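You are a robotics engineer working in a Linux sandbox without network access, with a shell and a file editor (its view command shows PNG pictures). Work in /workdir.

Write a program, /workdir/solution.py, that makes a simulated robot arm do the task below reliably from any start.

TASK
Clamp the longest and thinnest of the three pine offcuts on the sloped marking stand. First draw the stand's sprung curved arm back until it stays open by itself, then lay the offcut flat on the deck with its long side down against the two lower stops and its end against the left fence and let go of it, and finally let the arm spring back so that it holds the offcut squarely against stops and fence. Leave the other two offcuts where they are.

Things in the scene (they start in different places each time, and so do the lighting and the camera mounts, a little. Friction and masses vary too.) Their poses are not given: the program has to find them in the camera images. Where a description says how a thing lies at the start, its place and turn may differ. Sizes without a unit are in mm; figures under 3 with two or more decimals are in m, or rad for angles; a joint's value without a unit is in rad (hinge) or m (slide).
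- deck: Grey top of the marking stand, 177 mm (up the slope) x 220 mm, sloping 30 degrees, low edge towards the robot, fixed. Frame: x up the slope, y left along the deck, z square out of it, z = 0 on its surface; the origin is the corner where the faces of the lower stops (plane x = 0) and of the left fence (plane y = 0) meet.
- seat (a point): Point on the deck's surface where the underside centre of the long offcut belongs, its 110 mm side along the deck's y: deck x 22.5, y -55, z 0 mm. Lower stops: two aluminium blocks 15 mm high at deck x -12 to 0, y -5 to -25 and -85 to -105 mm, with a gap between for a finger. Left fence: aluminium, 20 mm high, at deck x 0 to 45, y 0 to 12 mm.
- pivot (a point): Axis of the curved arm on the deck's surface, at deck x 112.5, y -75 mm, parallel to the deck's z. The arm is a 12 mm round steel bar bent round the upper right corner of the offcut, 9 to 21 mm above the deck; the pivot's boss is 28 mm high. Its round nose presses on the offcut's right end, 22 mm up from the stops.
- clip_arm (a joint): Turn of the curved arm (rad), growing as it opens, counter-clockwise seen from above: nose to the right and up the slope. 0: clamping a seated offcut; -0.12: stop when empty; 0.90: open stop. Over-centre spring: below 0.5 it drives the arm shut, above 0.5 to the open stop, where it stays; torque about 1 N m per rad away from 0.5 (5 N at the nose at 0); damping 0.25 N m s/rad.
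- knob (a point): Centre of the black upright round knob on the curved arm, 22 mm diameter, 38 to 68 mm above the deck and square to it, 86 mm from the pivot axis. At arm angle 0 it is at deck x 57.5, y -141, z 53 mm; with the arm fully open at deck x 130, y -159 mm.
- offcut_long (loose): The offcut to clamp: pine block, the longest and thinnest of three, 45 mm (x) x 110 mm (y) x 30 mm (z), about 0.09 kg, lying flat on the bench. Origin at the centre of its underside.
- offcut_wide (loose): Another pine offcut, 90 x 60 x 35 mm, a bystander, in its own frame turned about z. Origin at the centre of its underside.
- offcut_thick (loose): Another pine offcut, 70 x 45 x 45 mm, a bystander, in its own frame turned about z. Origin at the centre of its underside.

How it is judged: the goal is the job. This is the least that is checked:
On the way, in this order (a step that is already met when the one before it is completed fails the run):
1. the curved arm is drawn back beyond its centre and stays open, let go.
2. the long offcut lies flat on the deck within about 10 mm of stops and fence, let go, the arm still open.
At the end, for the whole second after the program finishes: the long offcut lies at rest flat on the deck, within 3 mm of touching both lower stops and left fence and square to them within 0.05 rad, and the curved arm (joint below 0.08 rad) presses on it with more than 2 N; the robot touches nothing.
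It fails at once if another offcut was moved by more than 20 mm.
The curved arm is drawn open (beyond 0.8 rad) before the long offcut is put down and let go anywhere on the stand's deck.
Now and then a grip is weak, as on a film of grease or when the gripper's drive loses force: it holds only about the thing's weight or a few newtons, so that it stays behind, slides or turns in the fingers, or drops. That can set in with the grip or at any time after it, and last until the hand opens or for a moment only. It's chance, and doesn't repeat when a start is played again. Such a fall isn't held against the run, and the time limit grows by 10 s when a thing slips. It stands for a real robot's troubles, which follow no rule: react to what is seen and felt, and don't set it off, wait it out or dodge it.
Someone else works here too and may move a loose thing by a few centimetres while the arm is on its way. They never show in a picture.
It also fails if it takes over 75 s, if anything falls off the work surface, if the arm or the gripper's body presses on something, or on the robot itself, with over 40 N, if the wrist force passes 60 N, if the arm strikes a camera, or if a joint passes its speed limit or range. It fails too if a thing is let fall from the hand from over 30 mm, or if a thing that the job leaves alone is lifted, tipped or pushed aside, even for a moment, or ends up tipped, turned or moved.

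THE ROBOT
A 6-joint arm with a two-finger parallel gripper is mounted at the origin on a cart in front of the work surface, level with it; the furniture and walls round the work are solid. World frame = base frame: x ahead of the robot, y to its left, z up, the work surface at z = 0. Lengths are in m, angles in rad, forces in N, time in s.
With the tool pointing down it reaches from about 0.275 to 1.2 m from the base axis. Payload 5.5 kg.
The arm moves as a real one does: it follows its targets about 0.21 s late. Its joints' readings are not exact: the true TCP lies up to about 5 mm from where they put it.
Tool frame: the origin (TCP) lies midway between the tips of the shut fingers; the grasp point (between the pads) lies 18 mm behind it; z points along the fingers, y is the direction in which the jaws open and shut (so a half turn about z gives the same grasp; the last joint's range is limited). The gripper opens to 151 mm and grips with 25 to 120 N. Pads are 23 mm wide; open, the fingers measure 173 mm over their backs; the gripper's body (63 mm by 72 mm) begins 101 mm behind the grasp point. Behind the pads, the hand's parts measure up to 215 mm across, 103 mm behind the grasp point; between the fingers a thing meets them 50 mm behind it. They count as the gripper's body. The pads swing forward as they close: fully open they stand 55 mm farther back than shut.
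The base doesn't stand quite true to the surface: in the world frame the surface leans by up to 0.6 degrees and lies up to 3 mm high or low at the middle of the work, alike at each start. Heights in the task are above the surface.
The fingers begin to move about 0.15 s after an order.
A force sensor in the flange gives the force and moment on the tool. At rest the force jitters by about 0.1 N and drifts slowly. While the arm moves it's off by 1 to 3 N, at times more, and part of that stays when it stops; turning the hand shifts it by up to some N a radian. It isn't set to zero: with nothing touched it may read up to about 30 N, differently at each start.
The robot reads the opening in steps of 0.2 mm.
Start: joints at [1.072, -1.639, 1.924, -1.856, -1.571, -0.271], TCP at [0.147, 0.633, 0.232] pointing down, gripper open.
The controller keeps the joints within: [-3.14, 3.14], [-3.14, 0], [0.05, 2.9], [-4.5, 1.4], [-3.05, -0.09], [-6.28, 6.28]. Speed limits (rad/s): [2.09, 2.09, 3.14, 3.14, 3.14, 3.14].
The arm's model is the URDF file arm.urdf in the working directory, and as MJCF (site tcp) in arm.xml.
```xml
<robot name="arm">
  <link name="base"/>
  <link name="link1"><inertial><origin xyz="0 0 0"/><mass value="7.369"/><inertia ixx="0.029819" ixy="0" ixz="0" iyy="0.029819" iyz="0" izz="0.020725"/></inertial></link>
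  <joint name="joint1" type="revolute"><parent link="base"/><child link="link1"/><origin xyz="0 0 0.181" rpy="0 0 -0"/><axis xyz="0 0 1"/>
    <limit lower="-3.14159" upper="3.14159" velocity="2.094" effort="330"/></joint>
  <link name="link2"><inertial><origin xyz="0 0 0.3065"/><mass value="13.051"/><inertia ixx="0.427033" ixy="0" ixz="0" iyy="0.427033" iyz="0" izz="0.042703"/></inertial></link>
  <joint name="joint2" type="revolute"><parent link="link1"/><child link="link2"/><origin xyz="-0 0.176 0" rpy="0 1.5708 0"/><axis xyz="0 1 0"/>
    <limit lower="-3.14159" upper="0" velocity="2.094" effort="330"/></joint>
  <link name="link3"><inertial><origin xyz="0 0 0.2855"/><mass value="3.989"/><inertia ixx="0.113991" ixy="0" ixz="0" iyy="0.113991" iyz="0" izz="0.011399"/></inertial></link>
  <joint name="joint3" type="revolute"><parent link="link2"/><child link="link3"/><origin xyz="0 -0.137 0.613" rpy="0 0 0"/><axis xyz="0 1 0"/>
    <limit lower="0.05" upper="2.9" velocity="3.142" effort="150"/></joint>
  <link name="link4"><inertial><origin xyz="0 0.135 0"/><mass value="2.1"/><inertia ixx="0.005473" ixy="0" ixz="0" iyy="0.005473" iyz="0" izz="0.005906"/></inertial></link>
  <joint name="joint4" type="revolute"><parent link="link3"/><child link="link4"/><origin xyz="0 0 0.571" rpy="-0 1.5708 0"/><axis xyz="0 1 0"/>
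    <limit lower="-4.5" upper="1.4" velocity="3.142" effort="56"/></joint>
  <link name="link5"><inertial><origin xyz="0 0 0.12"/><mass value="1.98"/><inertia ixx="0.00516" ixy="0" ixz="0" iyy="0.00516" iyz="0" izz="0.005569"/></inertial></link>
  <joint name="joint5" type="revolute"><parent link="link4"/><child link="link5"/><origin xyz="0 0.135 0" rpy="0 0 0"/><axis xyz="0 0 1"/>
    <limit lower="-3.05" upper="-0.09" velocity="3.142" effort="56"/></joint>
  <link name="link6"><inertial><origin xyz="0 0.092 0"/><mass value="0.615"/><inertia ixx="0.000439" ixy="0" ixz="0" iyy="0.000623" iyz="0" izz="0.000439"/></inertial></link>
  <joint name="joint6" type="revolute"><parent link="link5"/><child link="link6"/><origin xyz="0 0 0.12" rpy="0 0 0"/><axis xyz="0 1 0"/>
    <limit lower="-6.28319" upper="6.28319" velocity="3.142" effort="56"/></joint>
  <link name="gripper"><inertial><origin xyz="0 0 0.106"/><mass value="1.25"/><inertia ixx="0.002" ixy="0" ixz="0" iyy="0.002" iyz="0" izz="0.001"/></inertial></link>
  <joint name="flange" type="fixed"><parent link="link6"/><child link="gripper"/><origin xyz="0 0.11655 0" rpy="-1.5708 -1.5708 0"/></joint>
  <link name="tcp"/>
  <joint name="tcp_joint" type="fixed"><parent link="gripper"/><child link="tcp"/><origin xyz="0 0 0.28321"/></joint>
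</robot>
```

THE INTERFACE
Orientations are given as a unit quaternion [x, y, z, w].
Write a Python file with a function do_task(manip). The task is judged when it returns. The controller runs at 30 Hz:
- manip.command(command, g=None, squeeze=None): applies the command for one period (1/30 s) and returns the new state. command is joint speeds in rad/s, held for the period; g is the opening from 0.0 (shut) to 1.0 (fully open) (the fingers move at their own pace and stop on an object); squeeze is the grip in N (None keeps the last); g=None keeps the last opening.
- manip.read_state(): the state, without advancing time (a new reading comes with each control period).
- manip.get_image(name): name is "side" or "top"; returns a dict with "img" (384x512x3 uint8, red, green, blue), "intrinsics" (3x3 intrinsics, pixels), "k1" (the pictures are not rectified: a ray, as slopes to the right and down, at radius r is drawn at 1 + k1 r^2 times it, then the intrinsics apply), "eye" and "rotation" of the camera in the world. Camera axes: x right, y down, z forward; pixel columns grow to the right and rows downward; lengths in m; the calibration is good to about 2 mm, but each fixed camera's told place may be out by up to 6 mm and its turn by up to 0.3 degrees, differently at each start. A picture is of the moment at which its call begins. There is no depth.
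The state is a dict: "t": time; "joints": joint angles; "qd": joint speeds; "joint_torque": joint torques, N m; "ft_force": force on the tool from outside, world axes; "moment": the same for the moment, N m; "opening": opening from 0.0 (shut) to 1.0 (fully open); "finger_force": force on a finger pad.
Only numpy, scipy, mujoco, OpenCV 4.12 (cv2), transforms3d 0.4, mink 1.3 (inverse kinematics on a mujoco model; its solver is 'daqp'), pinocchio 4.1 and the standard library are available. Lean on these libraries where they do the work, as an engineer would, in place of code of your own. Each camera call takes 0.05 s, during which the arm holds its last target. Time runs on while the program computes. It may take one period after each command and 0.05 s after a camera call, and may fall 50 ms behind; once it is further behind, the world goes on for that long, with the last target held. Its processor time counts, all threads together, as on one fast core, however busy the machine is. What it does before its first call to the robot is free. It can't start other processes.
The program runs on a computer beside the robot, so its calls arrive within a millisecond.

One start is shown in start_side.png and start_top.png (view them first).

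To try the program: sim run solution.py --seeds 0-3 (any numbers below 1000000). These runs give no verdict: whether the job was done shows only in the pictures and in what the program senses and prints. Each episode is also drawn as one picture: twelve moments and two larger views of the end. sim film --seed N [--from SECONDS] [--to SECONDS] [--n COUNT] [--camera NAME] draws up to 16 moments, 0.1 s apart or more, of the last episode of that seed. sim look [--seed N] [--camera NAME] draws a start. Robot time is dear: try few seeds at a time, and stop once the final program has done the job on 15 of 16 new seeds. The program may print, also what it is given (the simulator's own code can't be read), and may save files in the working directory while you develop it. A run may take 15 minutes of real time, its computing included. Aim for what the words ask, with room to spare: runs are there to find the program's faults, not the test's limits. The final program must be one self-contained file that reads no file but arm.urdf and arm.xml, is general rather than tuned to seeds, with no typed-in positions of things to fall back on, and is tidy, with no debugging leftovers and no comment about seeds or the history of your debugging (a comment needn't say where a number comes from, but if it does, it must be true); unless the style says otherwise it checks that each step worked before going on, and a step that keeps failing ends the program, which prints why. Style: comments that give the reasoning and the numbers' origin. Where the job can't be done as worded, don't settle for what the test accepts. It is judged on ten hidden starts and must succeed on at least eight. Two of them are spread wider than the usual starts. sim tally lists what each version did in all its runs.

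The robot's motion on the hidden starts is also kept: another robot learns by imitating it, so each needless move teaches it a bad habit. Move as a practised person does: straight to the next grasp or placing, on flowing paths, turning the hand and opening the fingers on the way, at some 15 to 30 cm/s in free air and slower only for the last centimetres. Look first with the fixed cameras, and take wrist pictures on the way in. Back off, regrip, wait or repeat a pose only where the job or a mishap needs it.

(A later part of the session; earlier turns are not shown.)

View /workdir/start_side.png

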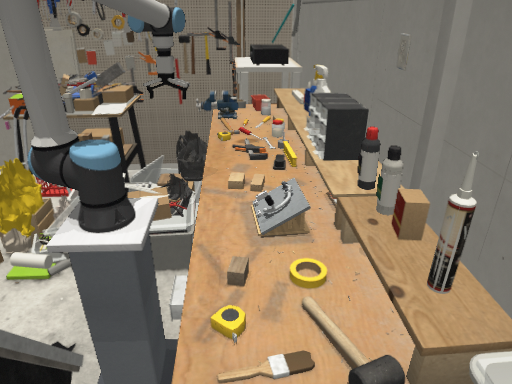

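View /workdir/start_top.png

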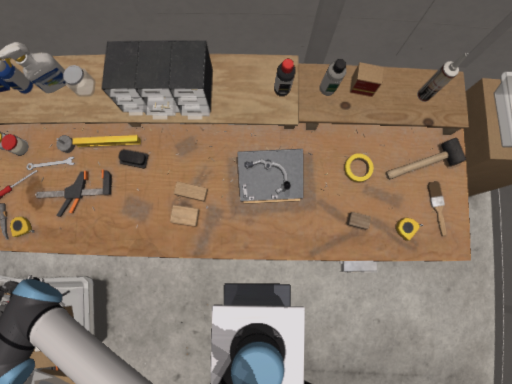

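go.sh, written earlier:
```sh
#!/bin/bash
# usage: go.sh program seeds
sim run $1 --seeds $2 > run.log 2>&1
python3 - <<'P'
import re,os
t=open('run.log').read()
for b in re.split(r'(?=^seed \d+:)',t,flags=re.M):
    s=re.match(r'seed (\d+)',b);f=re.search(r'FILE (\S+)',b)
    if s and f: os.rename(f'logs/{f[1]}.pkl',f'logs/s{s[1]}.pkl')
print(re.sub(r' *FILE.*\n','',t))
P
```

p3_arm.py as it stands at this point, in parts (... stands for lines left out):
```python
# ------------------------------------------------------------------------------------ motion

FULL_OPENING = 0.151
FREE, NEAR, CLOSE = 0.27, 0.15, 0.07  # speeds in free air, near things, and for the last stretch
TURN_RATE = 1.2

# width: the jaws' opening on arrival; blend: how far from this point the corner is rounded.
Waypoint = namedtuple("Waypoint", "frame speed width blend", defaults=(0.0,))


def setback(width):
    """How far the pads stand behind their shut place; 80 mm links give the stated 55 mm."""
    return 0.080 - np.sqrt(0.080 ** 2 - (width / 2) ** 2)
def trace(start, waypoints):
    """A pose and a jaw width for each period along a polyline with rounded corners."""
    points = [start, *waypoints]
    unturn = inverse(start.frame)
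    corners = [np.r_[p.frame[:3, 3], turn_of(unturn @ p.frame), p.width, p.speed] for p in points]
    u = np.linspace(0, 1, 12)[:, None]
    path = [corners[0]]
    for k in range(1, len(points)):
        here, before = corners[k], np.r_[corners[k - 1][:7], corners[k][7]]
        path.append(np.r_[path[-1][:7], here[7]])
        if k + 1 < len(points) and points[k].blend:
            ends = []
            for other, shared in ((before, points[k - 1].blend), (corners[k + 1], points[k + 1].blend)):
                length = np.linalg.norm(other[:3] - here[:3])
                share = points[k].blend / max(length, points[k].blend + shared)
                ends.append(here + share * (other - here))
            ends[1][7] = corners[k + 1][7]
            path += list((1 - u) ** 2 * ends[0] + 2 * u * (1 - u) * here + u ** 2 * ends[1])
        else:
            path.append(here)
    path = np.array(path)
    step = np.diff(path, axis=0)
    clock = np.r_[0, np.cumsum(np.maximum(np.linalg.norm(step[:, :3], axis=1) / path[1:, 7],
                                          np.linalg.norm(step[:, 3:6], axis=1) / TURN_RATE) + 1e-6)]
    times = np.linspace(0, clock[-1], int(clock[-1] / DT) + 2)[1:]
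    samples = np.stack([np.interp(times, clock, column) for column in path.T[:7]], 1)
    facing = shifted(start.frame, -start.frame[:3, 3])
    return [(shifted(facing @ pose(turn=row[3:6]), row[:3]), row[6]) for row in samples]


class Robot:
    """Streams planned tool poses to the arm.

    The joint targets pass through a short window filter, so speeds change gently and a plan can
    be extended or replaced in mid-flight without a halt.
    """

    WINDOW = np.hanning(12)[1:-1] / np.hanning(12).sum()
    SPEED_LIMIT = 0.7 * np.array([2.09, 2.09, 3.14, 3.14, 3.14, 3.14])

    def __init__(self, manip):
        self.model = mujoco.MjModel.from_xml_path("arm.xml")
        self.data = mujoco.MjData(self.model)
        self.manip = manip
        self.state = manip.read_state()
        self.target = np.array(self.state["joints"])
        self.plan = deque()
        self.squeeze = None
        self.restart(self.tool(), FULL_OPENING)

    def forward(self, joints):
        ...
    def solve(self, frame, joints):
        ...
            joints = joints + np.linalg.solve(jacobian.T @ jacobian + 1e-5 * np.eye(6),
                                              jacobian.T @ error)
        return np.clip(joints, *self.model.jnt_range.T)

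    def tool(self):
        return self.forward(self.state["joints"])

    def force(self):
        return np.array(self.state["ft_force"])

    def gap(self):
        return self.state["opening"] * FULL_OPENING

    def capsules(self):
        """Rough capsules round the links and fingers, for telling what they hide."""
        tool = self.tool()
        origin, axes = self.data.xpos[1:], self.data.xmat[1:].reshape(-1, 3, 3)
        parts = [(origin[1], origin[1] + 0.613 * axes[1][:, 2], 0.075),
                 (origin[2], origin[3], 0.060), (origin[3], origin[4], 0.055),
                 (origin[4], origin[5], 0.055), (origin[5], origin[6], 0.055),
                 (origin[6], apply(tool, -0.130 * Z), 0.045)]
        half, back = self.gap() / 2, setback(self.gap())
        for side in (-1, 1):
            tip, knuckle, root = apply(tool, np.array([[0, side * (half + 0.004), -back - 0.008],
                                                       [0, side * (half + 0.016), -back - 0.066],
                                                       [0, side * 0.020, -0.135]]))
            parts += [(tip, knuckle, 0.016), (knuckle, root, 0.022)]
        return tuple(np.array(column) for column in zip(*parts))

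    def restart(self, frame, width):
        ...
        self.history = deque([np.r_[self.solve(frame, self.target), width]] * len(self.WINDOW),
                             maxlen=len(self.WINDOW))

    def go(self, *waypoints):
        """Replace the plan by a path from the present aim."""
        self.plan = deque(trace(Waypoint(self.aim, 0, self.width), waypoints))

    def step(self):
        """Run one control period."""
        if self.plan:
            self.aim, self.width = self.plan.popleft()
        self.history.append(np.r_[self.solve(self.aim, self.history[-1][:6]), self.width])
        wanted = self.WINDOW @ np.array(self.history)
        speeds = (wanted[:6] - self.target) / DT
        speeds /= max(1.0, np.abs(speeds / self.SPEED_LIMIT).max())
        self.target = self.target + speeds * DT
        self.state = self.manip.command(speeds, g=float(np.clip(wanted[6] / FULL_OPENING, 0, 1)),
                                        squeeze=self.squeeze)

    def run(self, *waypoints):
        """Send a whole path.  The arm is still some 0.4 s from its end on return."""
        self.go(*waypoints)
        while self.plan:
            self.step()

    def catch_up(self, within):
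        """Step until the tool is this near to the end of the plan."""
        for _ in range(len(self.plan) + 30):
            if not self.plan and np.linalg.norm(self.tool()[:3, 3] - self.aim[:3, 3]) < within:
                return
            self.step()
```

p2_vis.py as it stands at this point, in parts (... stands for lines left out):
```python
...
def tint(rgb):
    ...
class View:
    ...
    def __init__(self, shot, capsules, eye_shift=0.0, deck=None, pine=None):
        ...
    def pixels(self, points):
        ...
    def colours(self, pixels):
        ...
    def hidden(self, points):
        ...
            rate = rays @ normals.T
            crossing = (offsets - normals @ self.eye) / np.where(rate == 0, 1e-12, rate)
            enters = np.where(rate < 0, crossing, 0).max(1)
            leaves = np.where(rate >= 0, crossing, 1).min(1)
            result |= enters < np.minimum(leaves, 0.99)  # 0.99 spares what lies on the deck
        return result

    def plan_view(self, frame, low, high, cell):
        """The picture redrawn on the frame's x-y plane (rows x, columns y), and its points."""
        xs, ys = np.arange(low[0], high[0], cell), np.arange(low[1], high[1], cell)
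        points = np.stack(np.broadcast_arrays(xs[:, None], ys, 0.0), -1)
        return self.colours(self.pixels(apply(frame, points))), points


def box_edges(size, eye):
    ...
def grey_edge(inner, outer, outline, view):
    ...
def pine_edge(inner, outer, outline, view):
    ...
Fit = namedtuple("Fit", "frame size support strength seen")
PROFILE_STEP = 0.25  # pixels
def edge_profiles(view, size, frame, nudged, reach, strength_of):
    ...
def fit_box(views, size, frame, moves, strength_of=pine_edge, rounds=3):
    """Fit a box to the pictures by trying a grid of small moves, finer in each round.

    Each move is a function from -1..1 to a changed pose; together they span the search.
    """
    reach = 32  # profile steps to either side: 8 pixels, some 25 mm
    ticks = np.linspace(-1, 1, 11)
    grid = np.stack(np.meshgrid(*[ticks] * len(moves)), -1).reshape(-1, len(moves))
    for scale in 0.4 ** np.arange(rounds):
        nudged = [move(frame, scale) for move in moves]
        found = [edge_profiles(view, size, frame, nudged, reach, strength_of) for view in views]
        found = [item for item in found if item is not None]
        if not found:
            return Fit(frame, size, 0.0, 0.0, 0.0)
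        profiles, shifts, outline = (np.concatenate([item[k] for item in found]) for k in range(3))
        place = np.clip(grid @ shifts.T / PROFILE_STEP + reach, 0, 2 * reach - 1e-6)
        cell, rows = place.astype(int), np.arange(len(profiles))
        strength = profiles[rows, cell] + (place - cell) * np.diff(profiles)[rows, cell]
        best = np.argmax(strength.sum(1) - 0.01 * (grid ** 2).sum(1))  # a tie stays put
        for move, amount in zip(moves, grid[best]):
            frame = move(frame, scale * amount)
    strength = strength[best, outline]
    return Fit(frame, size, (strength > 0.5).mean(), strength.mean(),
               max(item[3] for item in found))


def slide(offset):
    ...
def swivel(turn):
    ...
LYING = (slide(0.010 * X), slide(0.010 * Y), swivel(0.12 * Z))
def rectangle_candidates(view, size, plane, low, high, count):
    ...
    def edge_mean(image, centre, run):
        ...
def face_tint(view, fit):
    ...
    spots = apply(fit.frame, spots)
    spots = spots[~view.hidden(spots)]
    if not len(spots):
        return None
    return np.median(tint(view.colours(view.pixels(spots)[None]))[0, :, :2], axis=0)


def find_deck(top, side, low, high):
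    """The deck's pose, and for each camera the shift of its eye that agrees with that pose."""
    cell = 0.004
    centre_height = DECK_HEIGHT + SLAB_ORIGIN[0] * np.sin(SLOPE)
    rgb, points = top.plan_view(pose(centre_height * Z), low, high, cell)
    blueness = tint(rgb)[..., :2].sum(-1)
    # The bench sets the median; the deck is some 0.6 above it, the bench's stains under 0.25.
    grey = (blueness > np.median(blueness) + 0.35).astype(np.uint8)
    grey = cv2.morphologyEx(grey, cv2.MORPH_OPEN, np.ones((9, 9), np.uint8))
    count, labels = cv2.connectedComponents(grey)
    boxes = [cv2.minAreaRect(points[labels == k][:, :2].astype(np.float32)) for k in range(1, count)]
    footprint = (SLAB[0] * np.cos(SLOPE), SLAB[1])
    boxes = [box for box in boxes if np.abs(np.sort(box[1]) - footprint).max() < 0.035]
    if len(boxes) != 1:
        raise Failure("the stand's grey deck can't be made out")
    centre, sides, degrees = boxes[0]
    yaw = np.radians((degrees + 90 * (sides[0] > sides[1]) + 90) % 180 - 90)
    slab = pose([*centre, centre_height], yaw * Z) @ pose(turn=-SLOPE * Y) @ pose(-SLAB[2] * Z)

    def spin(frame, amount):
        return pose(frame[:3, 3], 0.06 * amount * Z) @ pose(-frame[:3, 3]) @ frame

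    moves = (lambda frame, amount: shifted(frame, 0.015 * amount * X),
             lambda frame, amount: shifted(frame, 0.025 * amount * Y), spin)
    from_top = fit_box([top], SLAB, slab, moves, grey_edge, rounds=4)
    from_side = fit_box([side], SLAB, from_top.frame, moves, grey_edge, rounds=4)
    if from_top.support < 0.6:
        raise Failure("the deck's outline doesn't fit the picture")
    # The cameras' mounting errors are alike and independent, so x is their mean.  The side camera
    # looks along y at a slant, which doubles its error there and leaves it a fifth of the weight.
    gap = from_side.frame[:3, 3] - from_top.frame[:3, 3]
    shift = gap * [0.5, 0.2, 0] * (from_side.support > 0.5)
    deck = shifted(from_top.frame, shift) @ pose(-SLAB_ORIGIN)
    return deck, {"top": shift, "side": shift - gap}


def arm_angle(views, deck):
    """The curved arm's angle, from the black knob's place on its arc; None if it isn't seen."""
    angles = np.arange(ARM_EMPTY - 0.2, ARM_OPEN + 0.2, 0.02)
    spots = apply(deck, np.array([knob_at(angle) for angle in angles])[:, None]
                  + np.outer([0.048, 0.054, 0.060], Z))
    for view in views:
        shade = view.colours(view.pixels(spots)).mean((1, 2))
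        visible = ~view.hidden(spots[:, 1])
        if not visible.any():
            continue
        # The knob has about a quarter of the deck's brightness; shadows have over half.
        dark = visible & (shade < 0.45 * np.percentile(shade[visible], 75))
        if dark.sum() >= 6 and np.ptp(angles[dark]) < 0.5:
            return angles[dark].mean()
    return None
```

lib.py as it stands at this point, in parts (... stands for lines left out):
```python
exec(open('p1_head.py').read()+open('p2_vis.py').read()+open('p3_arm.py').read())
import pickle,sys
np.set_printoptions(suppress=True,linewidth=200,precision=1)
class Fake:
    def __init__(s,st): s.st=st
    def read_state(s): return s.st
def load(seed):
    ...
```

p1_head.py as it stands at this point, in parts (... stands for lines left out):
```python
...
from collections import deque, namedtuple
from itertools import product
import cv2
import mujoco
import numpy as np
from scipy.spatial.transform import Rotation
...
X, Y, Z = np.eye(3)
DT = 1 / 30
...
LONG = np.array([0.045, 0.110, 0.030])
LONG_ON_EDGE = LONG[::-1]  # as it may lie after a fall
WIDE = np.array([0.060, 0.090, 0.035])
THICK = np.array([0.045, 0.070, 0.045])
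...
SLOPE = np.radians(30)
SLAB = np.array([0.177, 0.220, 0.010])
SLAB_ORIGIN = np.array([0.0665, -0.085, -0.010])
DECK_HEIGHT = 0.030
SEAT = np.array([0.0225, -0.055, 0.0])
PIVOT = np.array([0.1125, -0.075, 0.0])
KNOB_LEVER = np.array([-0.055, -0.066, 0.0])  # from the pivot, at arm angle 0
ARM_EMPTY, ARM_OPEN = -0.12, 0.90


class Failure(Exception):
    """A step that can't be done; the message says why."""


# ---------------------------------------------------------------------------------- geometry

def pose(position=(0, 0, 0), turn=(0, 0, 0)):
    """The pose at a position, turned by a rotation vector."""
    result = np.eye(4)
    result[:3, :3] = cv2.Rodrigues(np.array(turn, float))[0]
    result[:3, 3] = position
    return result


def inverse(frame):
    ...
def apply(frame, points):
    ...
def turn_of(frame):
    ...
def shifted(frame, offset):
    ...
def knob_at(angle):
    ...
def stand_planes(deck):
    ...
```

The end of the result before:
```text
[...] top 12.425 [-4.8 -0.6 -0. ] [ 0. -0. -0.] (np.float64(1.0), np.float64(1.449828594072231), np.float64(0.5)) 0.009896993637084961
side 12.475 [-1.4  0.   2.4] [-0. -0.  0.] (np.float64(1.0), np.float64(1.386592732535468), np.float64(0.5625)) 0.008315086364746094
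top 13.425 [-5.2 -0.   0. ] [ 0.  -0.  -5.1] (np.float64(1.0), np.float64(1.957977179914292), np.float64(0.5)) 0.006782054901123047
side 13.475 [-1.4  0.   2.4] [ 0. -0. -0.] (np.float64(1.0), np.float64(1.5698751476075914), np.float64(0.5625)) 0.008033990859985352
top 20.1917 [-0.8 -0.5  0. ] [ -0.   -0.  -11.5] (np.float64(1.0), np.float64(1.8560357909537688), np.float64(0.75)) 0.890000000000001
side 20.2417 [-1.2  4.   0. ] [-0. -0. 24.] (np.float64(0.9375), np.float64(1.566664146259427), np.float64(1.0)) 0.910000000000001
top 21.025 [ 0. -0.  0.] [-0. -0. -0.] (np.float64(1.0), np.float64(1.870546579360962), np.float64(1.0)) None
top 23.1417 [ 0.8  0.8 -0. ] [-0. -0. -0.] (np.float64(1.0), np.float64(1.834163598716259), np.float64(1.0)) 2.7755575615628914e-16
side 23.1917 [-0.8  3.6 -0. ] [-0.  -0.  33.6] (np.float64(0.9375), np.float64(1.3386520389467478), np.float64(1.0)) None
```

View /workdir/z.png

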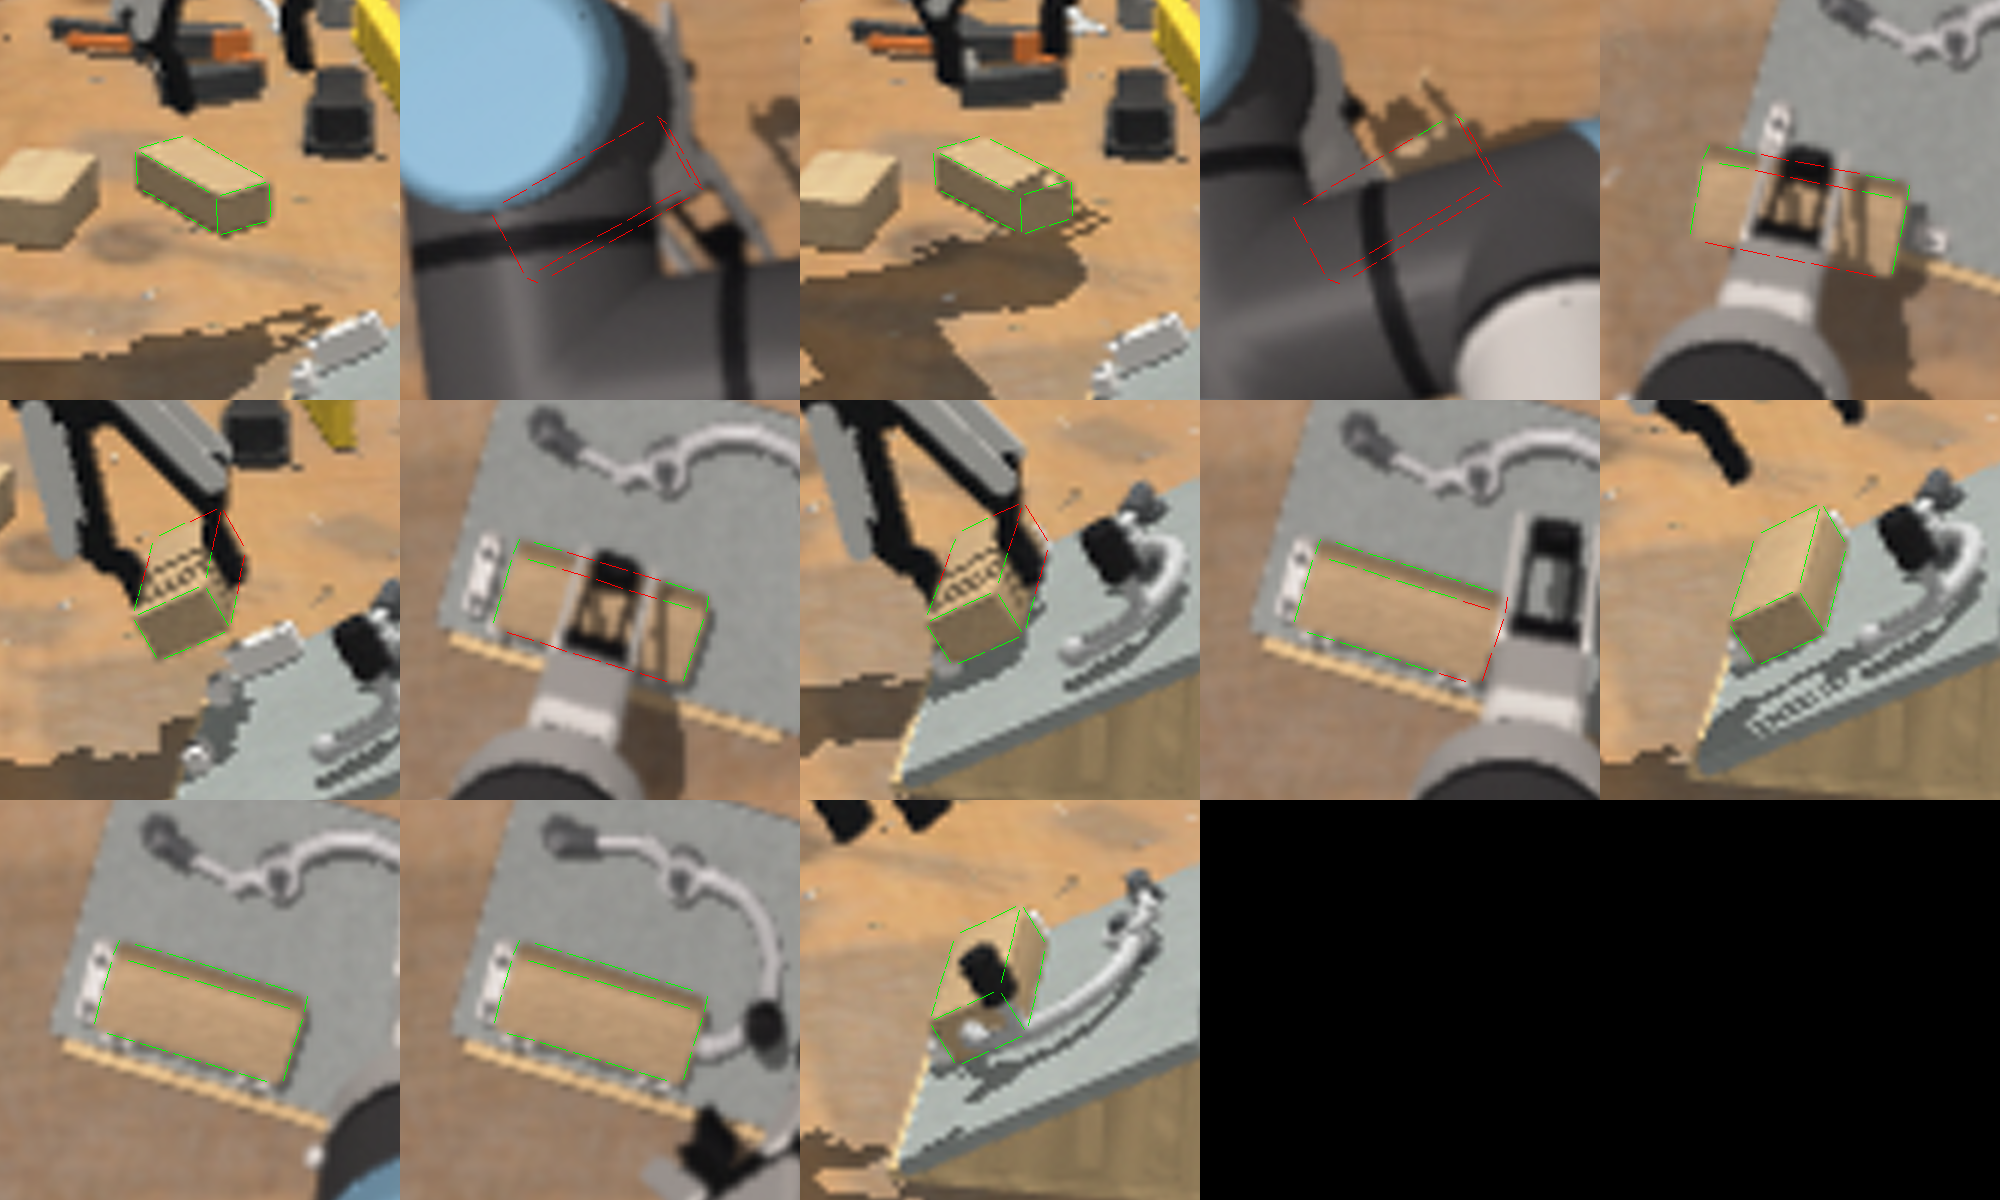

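```bash
cd /workdir; python3 - <<'E'
s=open('p3_arm.py').read()
s=s.replace('''    SPEED_LIMIT = 0.7 * np.array([2.09, 2.09, 3.14, 3.14, 3.14, 3.14])
''','''    STRIDE = 0.6 * DT * np.array([2.09, 2.09, 3.14, 3.14, 3.14, 3.14])  # 60 % of the speed limits
''')
a=s.index('    def step(self):');b=s.index('    def run(self')
s=s[:a]+'''    def step(self):
        """Run one control period."""
        if self.plan:
            self.aim, self.width = self.plan[0]
        last = self.history[-1][:6]
        change = self.solve(self.aim, last) - last
        excess = np.abs(change / self.STRIDE).max()
        if self.plan and excess <= 1:  # otherwise the plan waits for the joints
            self.plan.popleft()
        self.history.append(np.r_[last + change / max(excess, 1), self.width])
        wanted = self.WINDOW @ np.array(self.history)
        change = wanted[:6] - self.target
        change /= max(np.abs(change / self.STRIDE).max(), 1)
        self.target = self.target + change
        self.state = self.manip.command(change / DT, g=min(float(wanted[6]) / FULL_OPENING, 1.0),
                                        squeeze=SQUEEZE)
        self.forces.append(np.array(self.state["ft_force"]))
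        if self.monitor:
            self.monitor()

'''+s[b:]
s=s.replace('''        self.squeeze = None
''','''        self.forces = deque([np.array(self.state["ft_force"])], maxlen=5)
        self.monitor = None  # called after every period
''')
s=s.replace('''    def force(self):
        return np.array(self.state["ft_force"])

''','')
s=s.replace('''TURN_RATE = 1.2
''','''TURN_RATE = 1.2
SQUEEZE = 25  # the least on offer, and ample for a weight of 0.9 N
''')
s=s.replace('''    def capsules(self):
        """Rough capsules round the links and fingers, for telling what they hide."""
        tool = self.tool()
''','''    def capsules(self, joints=None):
        """Rough capsules round the links and fingers, for telling what they hide."""
        tool = self.tool() if joints is None else self.forward(joints)
''').replace("apply(tool, -0.130 * Z), 0.045)","apply(tool, -0.155 * Z), 0.042)")
s+='''def wrist_radius(tool):
    """The wrist's distance from the base axis.

    The wrist is 0.40 behind the TCP.  The arm's sideways offset keeps it 0.174 from the axis at
    least, and near that limit the base joint has to race.
    """
    return np.hypot(*apply(tool, -0.40 * Z)[:2])


'''
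open('p3_arm.py','w').write(s)
s=open('p2_vis.py').read()
s=s.replace("ticks = np.linspace(-1, 1, 11)","ticks = np.linspace(-1, 1, 11 if len(moves) < 4 else 7)")
s=s.replace('''    def plan_view(''','''    def carry_along(self, motion):
        """Move the camera with a held thing, so that an earlier picture fits its present pose."""
        starts, ends, radii = self.capsules
        self.capsules = apply(motion, starts), apply(motion, ends), radii
        self.eye, self.axes, self.deck = apply(motion, self.eye), motion[:3, :3] @ self.axes, None

    def plan_view(''')
open('p2_vis.py','w').write(s)
s=open('p1_head.py').read()
s=s.replace('''

# ---------------------------------------------------------------------------------- geometry''','''

class Mishap(Exception):
    """A step that went wrong this time, so the scene needs a fresh look."""


# ---------------------------------------------------------------------------------- geometry''')
s=s.replace('''ARM_EMPTY, ARM_OPEN = -0.12, 0.90
''','''ARM_EMPTY, ARM_OPEN = -0.12, 0.90
# What stands on the deck with the arm open, as (centre of the underside, size).
FITTINGS = [((-0.006, -0.015, 0), (0.012, 0.020, 0.015)),  # the two stops
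            ((-0.006, -0.095, 0), (0.012, 0.020, 0.015)),
            ((0.0225, 0.006, 0), (0.045, 0.012, 0.020)),  # the fence
            ((0.120, -0.085, 0), (0.044, 0.190, 0.030)),  # the arm and its spring, as pictured
            ((0.130, -0.159, 0), (0.022, 0.022, 0.068))]  # the knob

# The part of the bench that is searched: its full depth, and as far aside as the job can lie.
BENCH_LOW, BENCH_HIGH = (0.33, -0.55), (0.80, 0.55)
''')
s+='''def stand_clearance(deck, points):
    normals, offsets = stand_planes(deck)
    return (points @ normals.T - offsets).max(-1)


def box_clearance(frame, size, points):
    """Distance of points from a box; negative inside."""
    beyond = np.abs(apply(inverse(frame), points) - size[2] / 2 * Z) - np.divide(size, 2)
    return np.linalg.norm(np.maximum(beyond, 0), axis=-1) + np.minimum(beyond.max(-1), 0)


def lined_up(frame, reference):
    """Of a box's two equal poses, half a turn apart, the one that heads like the reference."""
    return frame if frame[:3, 0] @ reference[:3, 0] >= 0 else frame @ pose(turn=np.pi * Z)


'''
open('p1_head.py','w').write(s)
E
cat > p4_job.py <<'E'
# --------------------------------------------------------------------------------------- job

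HOVER = 0.115  # the TCP's height above the deck for passing the knob's top at 68 mm
KNOB_GRIP = 0.045  # and for holding it: 23 mm down the knob, 15 mm above the clamped offcut
KNOB_ENTRY = 0.062  # leaves 20 mm a side, twice the cameras' and the arm's errors together
GRIP_HEIGHT = 0.007  # the TCP above the offcut's underside; the pads then end 10 mm above it
ATTEMPTS = 5

# pose: the offcut's frame in the tool's; width: the jaws' opening on the way in
Grasp = namedtuple("Grasp", "tool width")


class Job:
    def __init__(self, manip):
        self.manip, self.robot = manip, Robot(manip)
        # Fingers down onto a frame, jaws along its x.  The hand keeps the nearer of the two such
        # turns all through the job, so that it never has to spin round.
        self.facing = pose(turn=np.pi / np.sqrt(2) * (X + np.sign(self.robot.aim[0, 1]) * Y))
        self.arm_open = self.seated = False
        self.survey()

    # ------------------------------------------------------------------------------- looking

    def view_of(self, name, joints=None):
        """The camera's latest picture, with the robot as it stands now or at given joints."""
        return View(self.shots[name], self.robot.capsules(joints), self.eye_shifts[name],
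                    self.deck, self.pine.get(name))

    def look(self, name):
        self.shots[name] = self.manip.get_image(name)
        return self.view_of(name)

    def survey(self):
        """Find the stand and tell the offcuts apart, while the arm is clear of the bench."""
        self.shots = {name: self.manip.get_image(name) for name in ("top", "side")}
        self.deck, self.eye_shifts = find_deck(
            *(View(shot, self.robot.capsules()) for shot in self.shots.values()))
        self.seat = self.deck @ pose(SEAT)
        self.pine = {}
        top, side = self.view_of("top"), self.view_of("side")
        self.offcut, *self.others = find_offcuts(top)
        self.clutter = Clutter(top)
        self.pine["top"] = face_tint(top, self.offcut)
        # The side camera may not see the long offcut; the wide one is of nearly the same hue.
        hues = (face_tint(side, fit) for fit in (self.offcut, self.others[0]))
        self.pine["side"] = next((hue for hue in hues if hue is not None), self.pine["top"])
        NOTE('deck', self.deck); NOTE('sh', self.eye_shifts); NOTE('pine', self.pine); NOTE('long', self.offcut.frame)  #DEV

    def follow(self, view, last):
        """Where a thing lies now; the very same fit if it hasn't moved or can't be seen."""
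        fit = fit_box([view], last.size, last.frame, LYING)
        NOTE('follow', (tuple(fit[2:]), (inverse(last.frame) @ fit.frame)[:2, 3]))  #DEV
        if fit.seen < 0.45:
            return last
        if fit.support < 0.85:
            self.robot.step()
            nearby = rectangle_candidates(view, last.size, last.frame, (-0.07, -0.07), (0.07, 0.07), 2)
            self.robot.step()
            fits = [fit_box([view], last.size, frame, LYING) for frame in nearby]
            best = max(fits, key=lambda item: item.support * (item.seen >= 0.45))
            NOTE('search', (tuple(best[2:]), (inverse(last.frame) @ best.frame)[:2, 3]))  #DEV
            if best.support < max(0.8, fit.support + 0.1):
                return last
            fit = best
        # The side camera's sense of depth is poor, so small changes along y are not believed.
        change = fit.frame[:3, 3] - last.frame[:3, 3]
        return fit if abs(change[0]) > 0.006 or abs(change[1]) > 0.011 else last

    def check_arm(self, view):
        angle = arm_angle([view], self.deck)
        if angle is not None and angle < 0.8 - 0.05:
            raise Mishap(f"the curved arm stands at {angle:.2f} rad and not open")
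        return angle is not None

    def is_seated(self, fit, gap, skew):
        error = inverse(self.seat) @ lined_up(fit.frame, self.seat)
        NOTE('seated', (tuple(fit[2:]), error[:3, 3], turn_of(error)))  #DEV
        return (fit.support >= 0.8 and fit.size is LONG and np.abs(error[:3, 3]).max() < gap
                and np.linalg.norm(turn_of(error)) < skew)

    def stand_back(self, spot):
        """Move the hand, by as little as will do, out of the top camera's sight of a spot."""
        robot = self.robot
        area = np.array(list(product(*[np.linspace(-0.10, 0.10, 5)] * 2, [0.03]))) + [*spot[:2], 0]
        clear = robot.aim @ pose(-0.06 * Z)
        clear[2, 3] = max(clear[2, 3], 0.19)  # above the knob, the stand's highest point
        options = []
        for back, aside in product((0, 0.06, 0.12), (0, -0.1, 0.1, -0.2, 0.2, -0.3, 0.3)):
            tool = shifted(self.deck @ self.facing, clear[:3, 3] - self.deck[:3, 3] + [-back, aside, 0])
            if min(wrist_radius(tool), wrist_radius((tool + clear) / 2)) > 0.24:
                joints = robot.solve(tool, robot.solve(tool, robot.target))
                hidden = self.view_of("top", joints).hidden(area).mean()
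                options.append((hidden + 0.5 * np.hypot(back, aside), len(options), tool))
        width = max(robot.gap(), KNOB_ENTRY)
        robot.run(Waypoint(clear, NEAR, width, 0.04), Waypoint(min(options)[2], FREE, width))
        robot.catch_up(0.01)

    def reassess(self):
        """After a mishap: find out where the offcut lies and how the curved arm stands."""
        self.robot.monitor = None
        self.robot.restart(self.robot.tool(), self.robot.width)
        for spot in (self.robot.tool()[:3, 3], self.offcut.frame[:3, 3], self.seat[:3, 3]):
            self.stand_back(spot)
            views = [self.look("top"), self.look("side")]
            found = find_long_offcut(views, self.deck, self.others)
            NOTE('found', found and (found.frame, tuple(found[1:])))  #DEV
            if found:
                break
        else:
            raise Failure("the long offcut can't be found lying anywhere")
        self.offcut = found
        self.seated = self.is_seated(found, 0.006, 0.08)
        angle = arm_angle(views, self.deck)
        if angle is not None:
            self.arm_open = angle > 0.75

    # ---------------------------------------------------------------------------- curved arm

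    def knob_tool(self, angle, height, upright):
        """The hand over the knob, jaws along the knob's travel, stood up from the deck's normal."""
        heading = np.arctan2(KNOB_LEVER[1], KNOB_LEVER[0]) + np.pi / 2 + angle
        return (self.deck @ pose(knob_at(angle) + height * Z, upright * Y)
                @ pose(turn=heading * Z) @ self.facing)

    def knob_paths(self, start, end):
        """Waypoints onto the knob, and from there along its arc and up again.

        The jaws stay wider than the knob.  One pad then pushes it while the other catches it
        past the centre, and an error in the arc can't strain the stiff arm against the pivot.
        """
        # Where the stand is near the robot, a more upright hand keeps the wrist off the base axis.
        upright = next((tilt for tilt in (0, 0.1, 0.2)
                        if wrist_radius(self.knob_tool(ARM_EMPTY, HOVER, tilt)) > 0.26), 0.3)
        loose = 0.032 + 0.022 * np.tan(upright)
        way_in = [Waypoint(self.knob_tool(start, HOVER, upright), FREE, KNOB_ENTRY, 0.03),
                  Waypoint(self.knob_tool(start, KNOB_GRIP, upright), 0.11, KNOB_ENTRY)]
        shares = np.linspace(0, 1, 11)[1:]
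        widths = np.interp(shares, [0, 0.4, 0.85, 1], [KNOB_ENTRY, loose, loose, 0.050])
        arc = [Waypoint(self.knob_tool(start + share * (end - start), KNOB_GRIP, upright), 0.08, width)
               for share, width in zip(shares, widths)]
        return way_in, arc, Waypoint(self.knob_tool(end, HOVER, upright), NEAR, KNOB_ENTRY, 0.03)

    def guard(self, limit):
        """From now on, stop and back off if the force changes by more than this."""
        robot, calm = self.robot, np.mean(self.robot.forces, axis=0)

        def check():
            if np.linalg.norm(robot.forces[-1] - calm) > limit:
                robot.monitor = None
                robot.restart(robot.tool() @ pose(-0.005 * Z), robot.width)
                for _ in range(8):
                    robot.step()
                raise Mishap("the hand met something")

        robot.monitor = check

    def open_arm(self):
        """Draw the arm open.  Gives the way off the knob, to be joined to the next move."""
        # The knob runs ahead of the hand, and the spring takes it the last 0.08 rad.
        way_in, arc, way_out = self.knob_paths(ARM_EMPTY, 0.82)
        self.robot.run(*way_in)
        self.guard(35)
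        self.robot.run(*arc)
        self.arm_open = True
        return [way_out]

    def clamp(self, way_out):
        """Check the offcut's place on the way to the knob, then ease the arm back onto it."""
        robot = self.robot
        way_in, arc, way_up = self.knob_paths(ARM_OPEN, 0.10)
        robot.go(*way_out, *way_in)
        # At this point the hand is passing over the knob and no longer hides the offcut.
        while len(robot.plan) > 4:
            robot.step()
        if not self.is_seated(fit_box([self.look("top")], LONG, self.seat, LYING), 0.006, 0.08):
            raise Mishap("the offcut doesn't lie in the corner")
        self.guard(35)
        robot.run(way_in[1], *arc)
        self.arm_open = False
        robot.run(way_up, Waypoint(shifted(way_up.frame, [0, -0.02, 0.03]), NEAR, KNOB_ENTRY))
        robot.monitor = None
        robot.catch_up(0.005)
        views = [self.look("top"), self.look("side")]
        angle = arm_angle(views, self.deck)
        NOTE('angle', angle)  #DEV
        if not self.is_seated(fit_box(views[:1], LONG, self.seat, LYING), 0.004, 0.05):
            raise Mishap("the offcut isn't square in the corner")
        if angle is None:
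            print("The knob is hidden, so the arm's last angle is unchecked.")
        elif abs(angle) > 0.08:
            raise Mishap(f"the curved arm rests at {angle:.2f} rad")

    # -------------------------------------------------------------------------------- offcut

    def clearance(self, points, on_bench):
        """Distance of points from all that the fingers or the carried offcut must not touch."""
        boxes = [(self.deck @ pose(place), size) for place, size in FITTINGS]
        boxes += [(other.frame, other.size) for other in self.others]
        distances = [box_clearance(frame, size, points) for frame, size in boxes]
        if on_bench:
            distances += [stand_clearance(self.deck, points), self.clutter.clearance(points)]
        return np.min(distances, axis=0)

    def plan_grasp(self):
        """Across the offcut's middle, with the opening that leaves most room on both pad faces."""
        frame = lined_up(self.offcut.frame, self.deck)
        # Where the stand is near the robot, a hand that leans along the offcut keeps the wrist
        # off the base axis.
        grips = [pose(GRIP_HEIGHT * Z, lean * X) @ self.facing for lean in (0, 0.15, -0.15, 0.3, -0.3)]
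        grip = max(grips, key=lambda item: min(wrist_radius(self.seat @ item), 0.235))
        options = list(product((0.100, 0.090, 0.080, 0.070, 0.060), (0, -0.005, 0.005),
                               (0, -0.009, 0.009)))
        hands = []
        for width, across, along in options:
            # The pads' backs, and the knuckles, which stand 32 mm out from the pads' faces.
            outline = [(x * half, y * (width / 2 + out), -0.003 - back)
                       for x in (-1, 0, 1) for y in (-1, 1)
                       for half, out, back in ((0.0115, 0.011, 0), (0.0115, 0.014, 0.035),
                                               (0.020, 0.032, 0.058))]
            hands.append(apply(frame @ pose((across, along, 0)) @ grip, np.array(outline)))
        outside = self.clearance(np.array(hands), on_bench=frame[2, 3] < 0.015).min(1)
        width, across, along = np.array(options).T
        inside = (width - self.offcut.size[0]) / 2 - np.abs(across)
        best = np.argmax(np.minimum(inside, outside) - 0.3 * np.abs(along) - 0.1 * np.abs(across))
        NOTE('grasp', (options[best], inside[best], outside[best]))  #DEV
        if outside[best] < 0:
            raise Failure("there is no room for the fingers beside the long offcut")
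        self.held = inverse(pose(along[best] * Y) @ grip)
        return frame @ pose((across[best], along[best], 0)) @ grip, width[best]

    def approach(self, way_out):
        """Bring the open fingers round the offcut, watching it in case someone moves it."""
        robot = self.robot

        def head_for_it(first):
            tool, width = self.plan_grasp()
            up = self.offcut.frame[:3, 2]
            height = np.clip((robot.aim[:3, 3] - tool[:3, 3]) @ up, 0.07, 0.12) if not first else 0.12
            robot.go(*first, Waypoint(shifted(tool, height * up), FREE, width, 0.5 * height),
                     Waypoint(shifted(tool, 0.035 * up), NEAR, width), Waypoint(tool, CLOSE, width))

        robot.go(*way_out)
        head_for_it(way_out)
        count, arm_checked = 0, False
        while robot.plan:
            robot.step()
            count += 1
            if count < 15:
                continue
            if count == 15:
                robot.monitor = None
            if len(robot.plan) < 18 and not robot.monitor:
                self.guard(20)
            if count % 7 == 1:
                spots = apply(self.offcut.frame, np.array(list(product((-.5, .5), (-.5, -.2, .2, .5), [.8]))) * self.offcut.size)
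                hidden = {name: self.view_of(name).hidden(spots).mean() for name in self.shots}
                name = "top" if hidden["top"] <= hidden["side"] + 0.2 else "side"
                NOTE('hidden', hidden)  #DEV
                view = self.look(name)
                arm_checked = arm_checked or (count > 25 and self.check_arm(view))
                moved = self.follow(view, self.offcut)
                if moved is not self.offcut:
                    print("The offcut has been moved.")
                    self.offcut = moved
                    robot.monitor = None
                    head_for_it([])
        robot.catch_up(0.012)

    def holding(self):
        return abs(self.robot.gap() - LONG[0]) < 0.006

    def grip(self):
        robot = self.robot
        robot.monitor = None
        robot.run(Waypoint(robot.aim, CLOSE, 0.0))
        gaps = deque(maxlen=3)
        for count in range(45):
            robot.step()
            gaps.append(robot.gap())
            if count > 10 and np.ptp(gaps) < 0.0005 or robot.gap() < 0.035:
                break
        if not self.holding():
            raise Mishap(f"the fingers closed to {1000 * robot.gap():.0f} mm")

    def over_seat(self, offset):
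        """The tool pose that holds the offcut at an offset from its seat, in the deck's axes."""
        return self.seat @ pose(offset) @ inverse(self.held)

    def carry(self):
        """Take the offcut to just above its seat, as low as the things in between allow."""
        robot = self.robot
        above = self.over_seat((0.025, -0.005, 0.045))
        underside = np.array(list(product((-0.5, 0.5), np.linspace(-0.5, 0.5, 5), [0]))) * LONG
        for lift in np.arange(0.07, 0.20, 0.02):
            raised = shifted(robot.aim, lift * Z)
            route = [Waypoint(raised, NEAR, 0.0, 0.035), Waypoint(above, 0.22, 0.0)]
            samples = trace(Waypoint(raised, 0, 0.0), route[1:])[::2]
            points = np.array([apply(tool @ self.held, underside) for tool, _ in samples])
            if self.clearance(points, on_bench=True).min() > 0.018:
                break

        def check():
            if not self.holding():
                raise Mishap("the offcut slipped from the fingers")

        robot.monitor = check
        robot.run(*route)

    def sight_in_hand(self):
        """Measure how the offcut sits in the hand.

        Both cameras were lined up on the deck, so this also takes out their errors and the arm's.
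        """
        robot = self.robot
        side, then = self.look("side"), robot.tool()
        for _ in range(3):
            robot.step()
        top, tool = self.look("top"), robot.tool()
        side.carry_along(tool @ inverse(then))
        moves = (slide(0.012 * X), slide(0.015 * Y), slide(0.009 * Z), swivel(0.15 * X))
        fit = fit_box([top, side], LONG, tool @ self.held, moves, rounds=4)
        NOTE('inhand', (tuple(fit[2:]), (inverse(tool @ self.held) @ fit.frame)[:3, 3], turn_of(inverse(tool @ self.held) @ fit.frame)))  #DEV
        self.held = inverse(tool) @ fit.frame

    def feel_into_corner(self):
        """Slide to the stops and the fence just above the deck, then sink onto it."""
        robot, axes = self.robot, self.deck[:3, :3]
        offset = np.array([0.004, -0.004, 0.007])
        robot.run(Waypoint(self.over_seat((0.012, -0.005, 0.030)), 0.10, 0.0),
                  Waypoint(self.over_seat(offset), CLOSE, 0.0))
        robot.catch_up(0.002)
        calm = np.mean(robot.forces, axis=0)
        heading = np.array([-1, 1, -1])
        moving = np.ones(3, bool)
        while moving.any():
            # Touching the deck gives some 6 N per mm/s, so the last 3 mm down are a crawl, begun
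            # once the other two touches are made.
            speeds = np.array([0.010, 0.010, 0.010 if offset[2] > 0.003 else 0.004 * (not moving[:2].any())])
            offset += heading * moving * speeds * DT
            robot.restart(self.over_seat(offset), 0.0)
            robot.step()
            pressed = moving & (-heading * ((robot.forces[-1] - calm) @ axes) > 3.0)
            reached = (inverse(self.seat) @ robot.tool() @ self.held)[:3, 3]
            if pressed.any(): NOTE('touch', (pressed, reached))  #DEV
            offset[pressed] = (reached - 0.0003 * heading)[pressed]
            moving &= ~pressed & (heading * offset < 0.007)
        robot.monitor = None
        robot.restart(self.over_seat(offset), KNOB_ENTRY)
        for _ in range(20):
            robot.step()
            if robot.gap() > LONG[0] + 0.003:
                break
        return [Waypoint(shifted(robot.aim, 0.060 * axes[:, 2]), NEAR, KNOB_ENTRY, 0.03)]

    def run(self):
        for _ in range(ATTEMPTS):
            try:
                way_out = [] if self.arm_open else self.open_arm()
                if not self.seated:
                    self.approach(way_out)
                    self.grip()
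                    self.carry()
                    self.sight_in_hand()
                    way_out = self.feel_into_corner()
                self.clamp(way_out)
                return
            except Mishap as mishap:
                print(f"At {self.robot.state['t']:.1f} s {mishap}; looking again.")
                self.reassess()
        raise Failure(f"{ATTEMPTS} attempts went wrong")


def do_task(manip):
    try:
        Job(manip).run()
        print("The long offcut is clamped.")
    except Failure as failure:
        print(f"Giving up: {failure}.")
E
python3 - <<'E'
s=open('p2_vis.py').read()
s=s.replace("def find_deck(top, side, low, high):","def find_deck(top, side):").replace("top.plan_view(pose(centre_height * Z), low, high, cell)","top.plan_view(pose(centre_height * Z), BENCH_LOW, BENCH_HIGH, cell)")
s=s.replace('''def arm_angle(''','''def overlap(a, b):
    """Whether two fits are of the same thing: no two offcuts' centres can be within 45 mm."""
    return np.linalg.norm(a.frame[:2, 3] - b.frame[:2, 3]) < 0.040


def find_offcuts(top):
    """Fits of the long, the wide and the thick offcut: the best three that don't overlap."""
    fits = [[fit_box([top], size, frame, LYING)
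             for frame in rectangle_candidates(top, size, np.eye(4), BENCH_LOW, BENCH_HIGH, 3)]
            for size in (LONG, WIDE, THICK)]
    trios = [(a, b, c) for a, b, c in product(*fits)
             if not (overlap(a, b) or overlap(a, c) or overlap(b, c))]
    trio = max(trios, key=lambda fits: sum(fit.support for fit in fits), default=None)
    if trio is None or trio[0].support < 0.7:
        raise Failure("the long offcut can't be made out")
    return trio


def find_long_offcut(views, deck, others):
    """The long offcut wherever it has come to lie, on the bench or the deck; None if unseen."""
    fits = []
    for size in (LONG, LONG_ON_EDGE):
        for plane, low, high in ((np.eye(4), BENCH_LOW, BENCH_HIGH),
                                 (deck, (0.0, -0.19), (0.14, 0.02))):
            fits += [fit_box(views, size, frame, LYING)
                     for frame in rectangle_candidates(views[0], size, plane, low, high, 3)]
    fits = [fit for fit in fits if fit.seen > 0.5 and not any(overlap(fit, other) for other in others)]
    best = max(fits, key=lambda fit: fit.support + 0.1 * fit.strength, default=None)
    return best if best and best.support > 0.8 else None


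class Clutter:
    """Tools and other things on the bench, known only by a hue that is unlike any wood's."""

    CELL, HEIGHT = 0.004, 0.045  # in the pictures none of them stands taller than the offcuts

    def __init__(self, top):
        rgb, points = top.plan_view(pose(self.HEIGHT / 2 * Z), BENCH_LOW, BENCH_HIGH, self.CELL)
        hues = tint(rgb)[..., :2]
        odd = np.linalg.norm(hues - np.median(hues, axis=(0, 1)), axis=-1) > 0.25
        odd[odd] = ~top.hidden(points[odd] + self.HEIGHT / 2 * Z)
        odd &= stand_clearance(top.deck, points) > 0.015  # the stand is known better than this
        odd = cv2.morphologyEx(odd.astype(np.uint8), cv2.MORPH_OPEN, np.ones((3, 3), np.uint8))
        self.distance = cv2.distanceTransform(1 - odd, cv2.DIST_L2, 3) * self.CELL

    def clearance(self, points):
        cells = np.rint((points[..., :2] - BENCH_LOW) / self.CELL).astype(int)
        cells = np.clip(cells, 0, np.subtract(self.distance.shape, 1))
        return np.maximum(self.distance[cells[..., 0], cells[..., 1]], points[..., 2] - self.HEIGHT)


def arm_angle(''')
open('p2_vis.py','w').write(s)
E
cat > mk.sh <<'E'
cat p1_head.py p2_vis.py p3_arm.py p4_job.py wrap.py > dev.py
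cat p1_head.py p2_vis.py p3_arm.py p4_job.py | grep -v '#DEV' > solution.py
E
cat > notes.py <<'E'
exec(open('lib.py').read())
np.set_printoptions(precision=4)
def f(v):
    if isinstance(v,(tuple,list)): return '('+', '.join(f(x) for x in v)+')'
    if isinstance(v,dict): return ' '.join(k+':'+f(x) for k,x in v.items())
    if isinstance(v,np.ndarray) and v.shape==(4,4): return f(v[:3,3])+' r'+f(turn_of(v))
    if isinstance(v,np.ndarray) and v.dtype!=bool: return '['+' '.join('%.1f'%(x*1e3) for x in v)+']'
    if isinstance(v,float): return '%.3f'%v
    return str(v)
skip=sys.argv[2].split(',') if len(sys.argv)>2 else []
for s in sys.argv[1].split(','):
    log,shots,notes,r=load(s);print('== seed',s)
    F=np.array([l[2]['ft_force'] for l in log]);T=np.array([l[2]['t'] for l in log]);n=np.linalg.norm(F-F[0],axis=1)
    ff=np.array([l[2]['finger_force'] for l in log])
    print('  peak F %.0f at %.1f'%(n.max(),T[n.argmax()]),'gaps',[(round(T[i],1),round(d,2)) for i,d in enumerate(np.diff(T).tolist()) if d>.1])
    for t,k,v in notes:
        if k not in skip: print('  %.2f'%t,k,f(v))
E
sh mk.sh; ./go.sh dev.py 1-3; python3 notes.py 1,2,3 pine,sh
```

```text
seed 1: ran (24.57 s, 0.49 s of it while the program computed)
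  peaks (forces smoothed over 0.04 s; joint_speed as a share of its limit): {'wrist_N': 15.96, 'joint_speed': 0.43}
  printed:
    At 10.1 s the offcut slipped from the fingers; looking again.
    The long offcut is clamped.
seed 2: ran (17.79 s, 0.23 s of it while the program computed)
  peaks (forces smoothed over 0.04 s; joint_speed as a share of its limit): {'wrist_N': 17.59, 'joint_speed': 0.42}; upsets: ['offcut_long was moved 19 mm at 6.1 s']
  printed:
    The offcut has been moved.
    The offcut has been moved.
    The long offcut is clamped.
seed 3: ran (21.37 s, 0.28 s of it while the program computed)
  peaks (forces smoothed over 0.04 s; joint_speed as a share of its limit): {'wrist_N': 14.78, 'joint_speed': 0.5}; upsets: ['offcut_long was moved 25 mm at 4.6 s']
  printed:
    The offcut has been moved.
    The long offcut is clamped.
seed 1 drawn, picture: /workdir/pics/film_26_1.png
seed 2 drawn, picture: /workdir/pics/film_26_2.png
seed 3 drawn, picture: /workdir/pics/film_26_3.png
3 run

== seed 1
  peak F 30 at 9.4 gaps [(np.float64(11.8), 0.25)]
  0.00 deck [554.5 86.6 30.0] r[68.8 -520.5 256.9]
  0.00 long [450.1 388.0 0.0] r[0.0 0.0 306.3]
  4.97 grasp ((0.100, 0, 0), 0.028, 0.095)
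  5.47 hidden top:0.000 side:0.000
  5.47 follow ((1.000, 1.267, 1.000), [0.0 0.0])
  5.76 hidden top:0.000 side:0.000
  5.76 follow ((1.000, 1.267, 1.000), [0.0 0.0])
  6.04 hidden top:0.000 side:0.000
  6.04 follow ((1.000, 1.269, 1.000), [0.0 0.0])
  6.33 hidden top:0.000 side:0.000
  6.33 follow ((1.000, 1.277, 1.000), [0.0 0.0])
  6.61 hidden top:0.000 side:0.000
  6.61 follow ((1.000, 1.269, 1.000), [0.0 0.0])
  6.89 hidden top:0.000 side:0.000
  6.89 follow ((1.000, 1.269, 1.000), [0.0 0.0])
  7.17 hidden top:0.750 side:0.000
  7.17 follow ((1.000, 1.491, 1.000), [0.0 2.0])
  7.46 hidden top:1.000 side:0.000
  7.46 follow ((1.000, 1.314, 1.000), [1.2 6.0])
  7.74 hidden top:0.875 side:0.000
  7.74 follow ((1.000, 1.399, 1.000), [0.0 2.0])
  8.03 hidden top:0.875 side:0.000
  8.03 follow ((1.000, 1.544, 1.000), [0.0 2.0])
  8.31 hidden top:0.875 side:0.000
  8.31 follow ((1.000, 1.535, 1.000), [0.0 2.0])
  8.59 hidden top:0.750 side:0.000
  8.59 follow ((1.000, 1.549, 1.000), [0.0 2.0])
  11.84 found ([449.7 388.1 0.0] r[0.0 0.0 301.2], ([45.0 110.0 30.0], 1.000, 1.378, 1.000))
  11.84 seated ((1.000, 1.378, 1.000), [-57.2 373.4 -14.6], [10.0 523.5 37.3])
  11.84 grasp ((0.100, 0, 0), 0.028, 0.095)
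  12.56 hidden top:0.000 side:0.000
  12.56 follow ((1.000, 1.271, 1.000), [-0.0 0.0])
  12.84 hidden top:0.625 side:0.000
  12.84 follow ((1.000, 1.529, 1.000), [-0.0 2.0])
  13.12 hidden top:0.875 side:0.000
  13.12 follow ((1.000, 1.562, 1.000), [-0.0 2.0])
  13.41 hidden top:0.875 side:0.000
  13.41 follow ((1.000, 1.540, 1.000), [-0.0 2.0])
  16.77 inhand ((0.941, 1.488, 0.562), [-4.0 1.2 1.8], [12.0 0.0 0.0])
  18.26 touch ([False  True False], [1.5 -1.7 4.6])
  18.56 touch ([ True False False], [-0.9 -1.9 3.0])
  19.43 touch ([False False  True], [-0.7 -2.0 0.0])
  20.93 seated ((1.000, 1.762, 1.000), [-0.3 -1.2 0.0], [0.0 -0.0 12.5])
  23.11 angle 0.010
  23.11 seated ((1.000, 1.836, 1.000), [-0.0 -1.2 0.0], [-0.0 -0.0 -0.0])
== seed 2
  peak F 32 at 8.1 gaps []
  0.00 deck [460.6 131.8 30.0] r[-63.7 -521.0 -237.8]
  0.00 long [673.7 197.0 0.0] r[0.0 0.0 -1023.2]
  4.46 grasp ((0.100, 0, 0), 0.028, 0.092)
  4.96 hidden top:0.000 side:0.000
  4.96 follow ((1.000, 1.156, 1.000), [0.0 -0.0])
  5.24 hidden top:0.000 side:0.000
  5.24 follow ((1.000, 1.150, 1.000), [0.0 -0.0])
  5.53 hidden top:0.000 side:0.000
  5.53 follow ((1.000, 1.148, 1.000), [0.0 -0.0])
  5.81 hidden top:0.250 side:0.000
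  5.81 follow ((1.000, 1.263, 1.000), [-4.0 -0.0])
  6.09 hidden top:1.000 side:0.000
  6.09 follow ((0.938, 1.075, 1.000), [11.6 2.8])
  6.09 grasp ((0.100, 0, 0), 0.028, 0.103)
  6.38 hidden top:1.000 side:0.000
  6.38 follow ((1.000, 1.258, 1.000), [2.8 6.8])
  6.38 grasp ((0.100, 0, 0), 0.028, 0.112)
  6.66 hidden top:1.000 side:0.000
  6.66 follow ((1.000, 1.245, 1.000), [-0.0 2.0])
  6.94 hidden top:1.000 side:0.000
  6.94 follow ((1.000, 1.273, 1.000), [-0.0 0.0])
  7.22 hidden top:1.000 side:0.125
  7.22 follow ((1.000, 1.227, 0.875), [-0.0 0.0])
  10.76 inhand ((1.000, 1.477, 0.625), [-3.0 -1.1 -0.3], [34.0 -0.0 -0.0])
  12.44 touch ([ True  True False], [-0.4 0.4 3.1])
  12.71 touch ([False False  True], [-0.3 0.2 2.4])
  14.21 seated ((1.000, 1.726, 0.688), [-1.2 0.8 0.0], [-0.0 -0.0 -24.0])
  16.39 angle 0.020
  16.39 seated ((1.000, 1.753, 1.000), [-0.8 1.2 -0.0], [-0.0 -0.0 -0.0])
== seed 3
  peak F 31 at 9.0 gaps []
  0.00 deck [463.0 -88.3 30.0] r[14.1 -523.5 52.6]
  0.00 long [525.4 -445.9 0.0] r[0.0 0.0 -440.7]
  5.88 grasp ((0.100, 0, 0), 0.028, 0.057)
  6.38 hidden top:0.000 side:0.000
  6.38 follow ((0.500, 0.379, 1.000), [2.5 13.3])
  6.49 search ((0.938, 1.080, 1.000), [-20.8 14.6])
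  6.49 grasp ((0.100, 0, 0), 0.028, 0.049)
  6.72 hidden top:0.125 side:0.000
  6.72 follow ((0.923, 1.029, 0.812), [0.0 0.0])
  7.01 hidden top:1.000 side:0.000
  7.01 follow ((1.000, 1.269, 1.000), [-2.8 3.2])
  7.29 hidden top:0.625 side:0.000
  7.29 follow ((1.000, 1.264, 1.000), [-2.5 3.2])
  7.58 hidden top:0.500 side:0.000
  7.58 follow ((1.000, 1.127, 1.000), [-2.3 2.8])
  7.86 hidden top:0.500 side:0.000
  7.86 follow ((1.000, 1.126, 1.000), [-2.7 2.8])
  8.14 hidden top:0.625 side:0.000
  8.14 follow ((1.000, 1.114, 1.000), [-2.7 2.9])
  11.78 inhand ((1.000, 1.946, 0.688), [-1.0 -1.2 0.6], [-32.0 0.0 -0.0])
  13.36 touch ([ True False False], [0.8 -0.7 3.8])
  16.26 touch ([False False  True], [1.1 7.2 -5.7])
  17.79 seated ((1.000, 1.768, 1.000), [-0.0 -1.6 -0.0], [0.0 0.0 -0.0])
  19.98 angle -0.030
  19.98 seated ((1.000, 1.782, 1.000), [-0.0 -1.6 -0.0], [0.0 0.0 -0.0])
```

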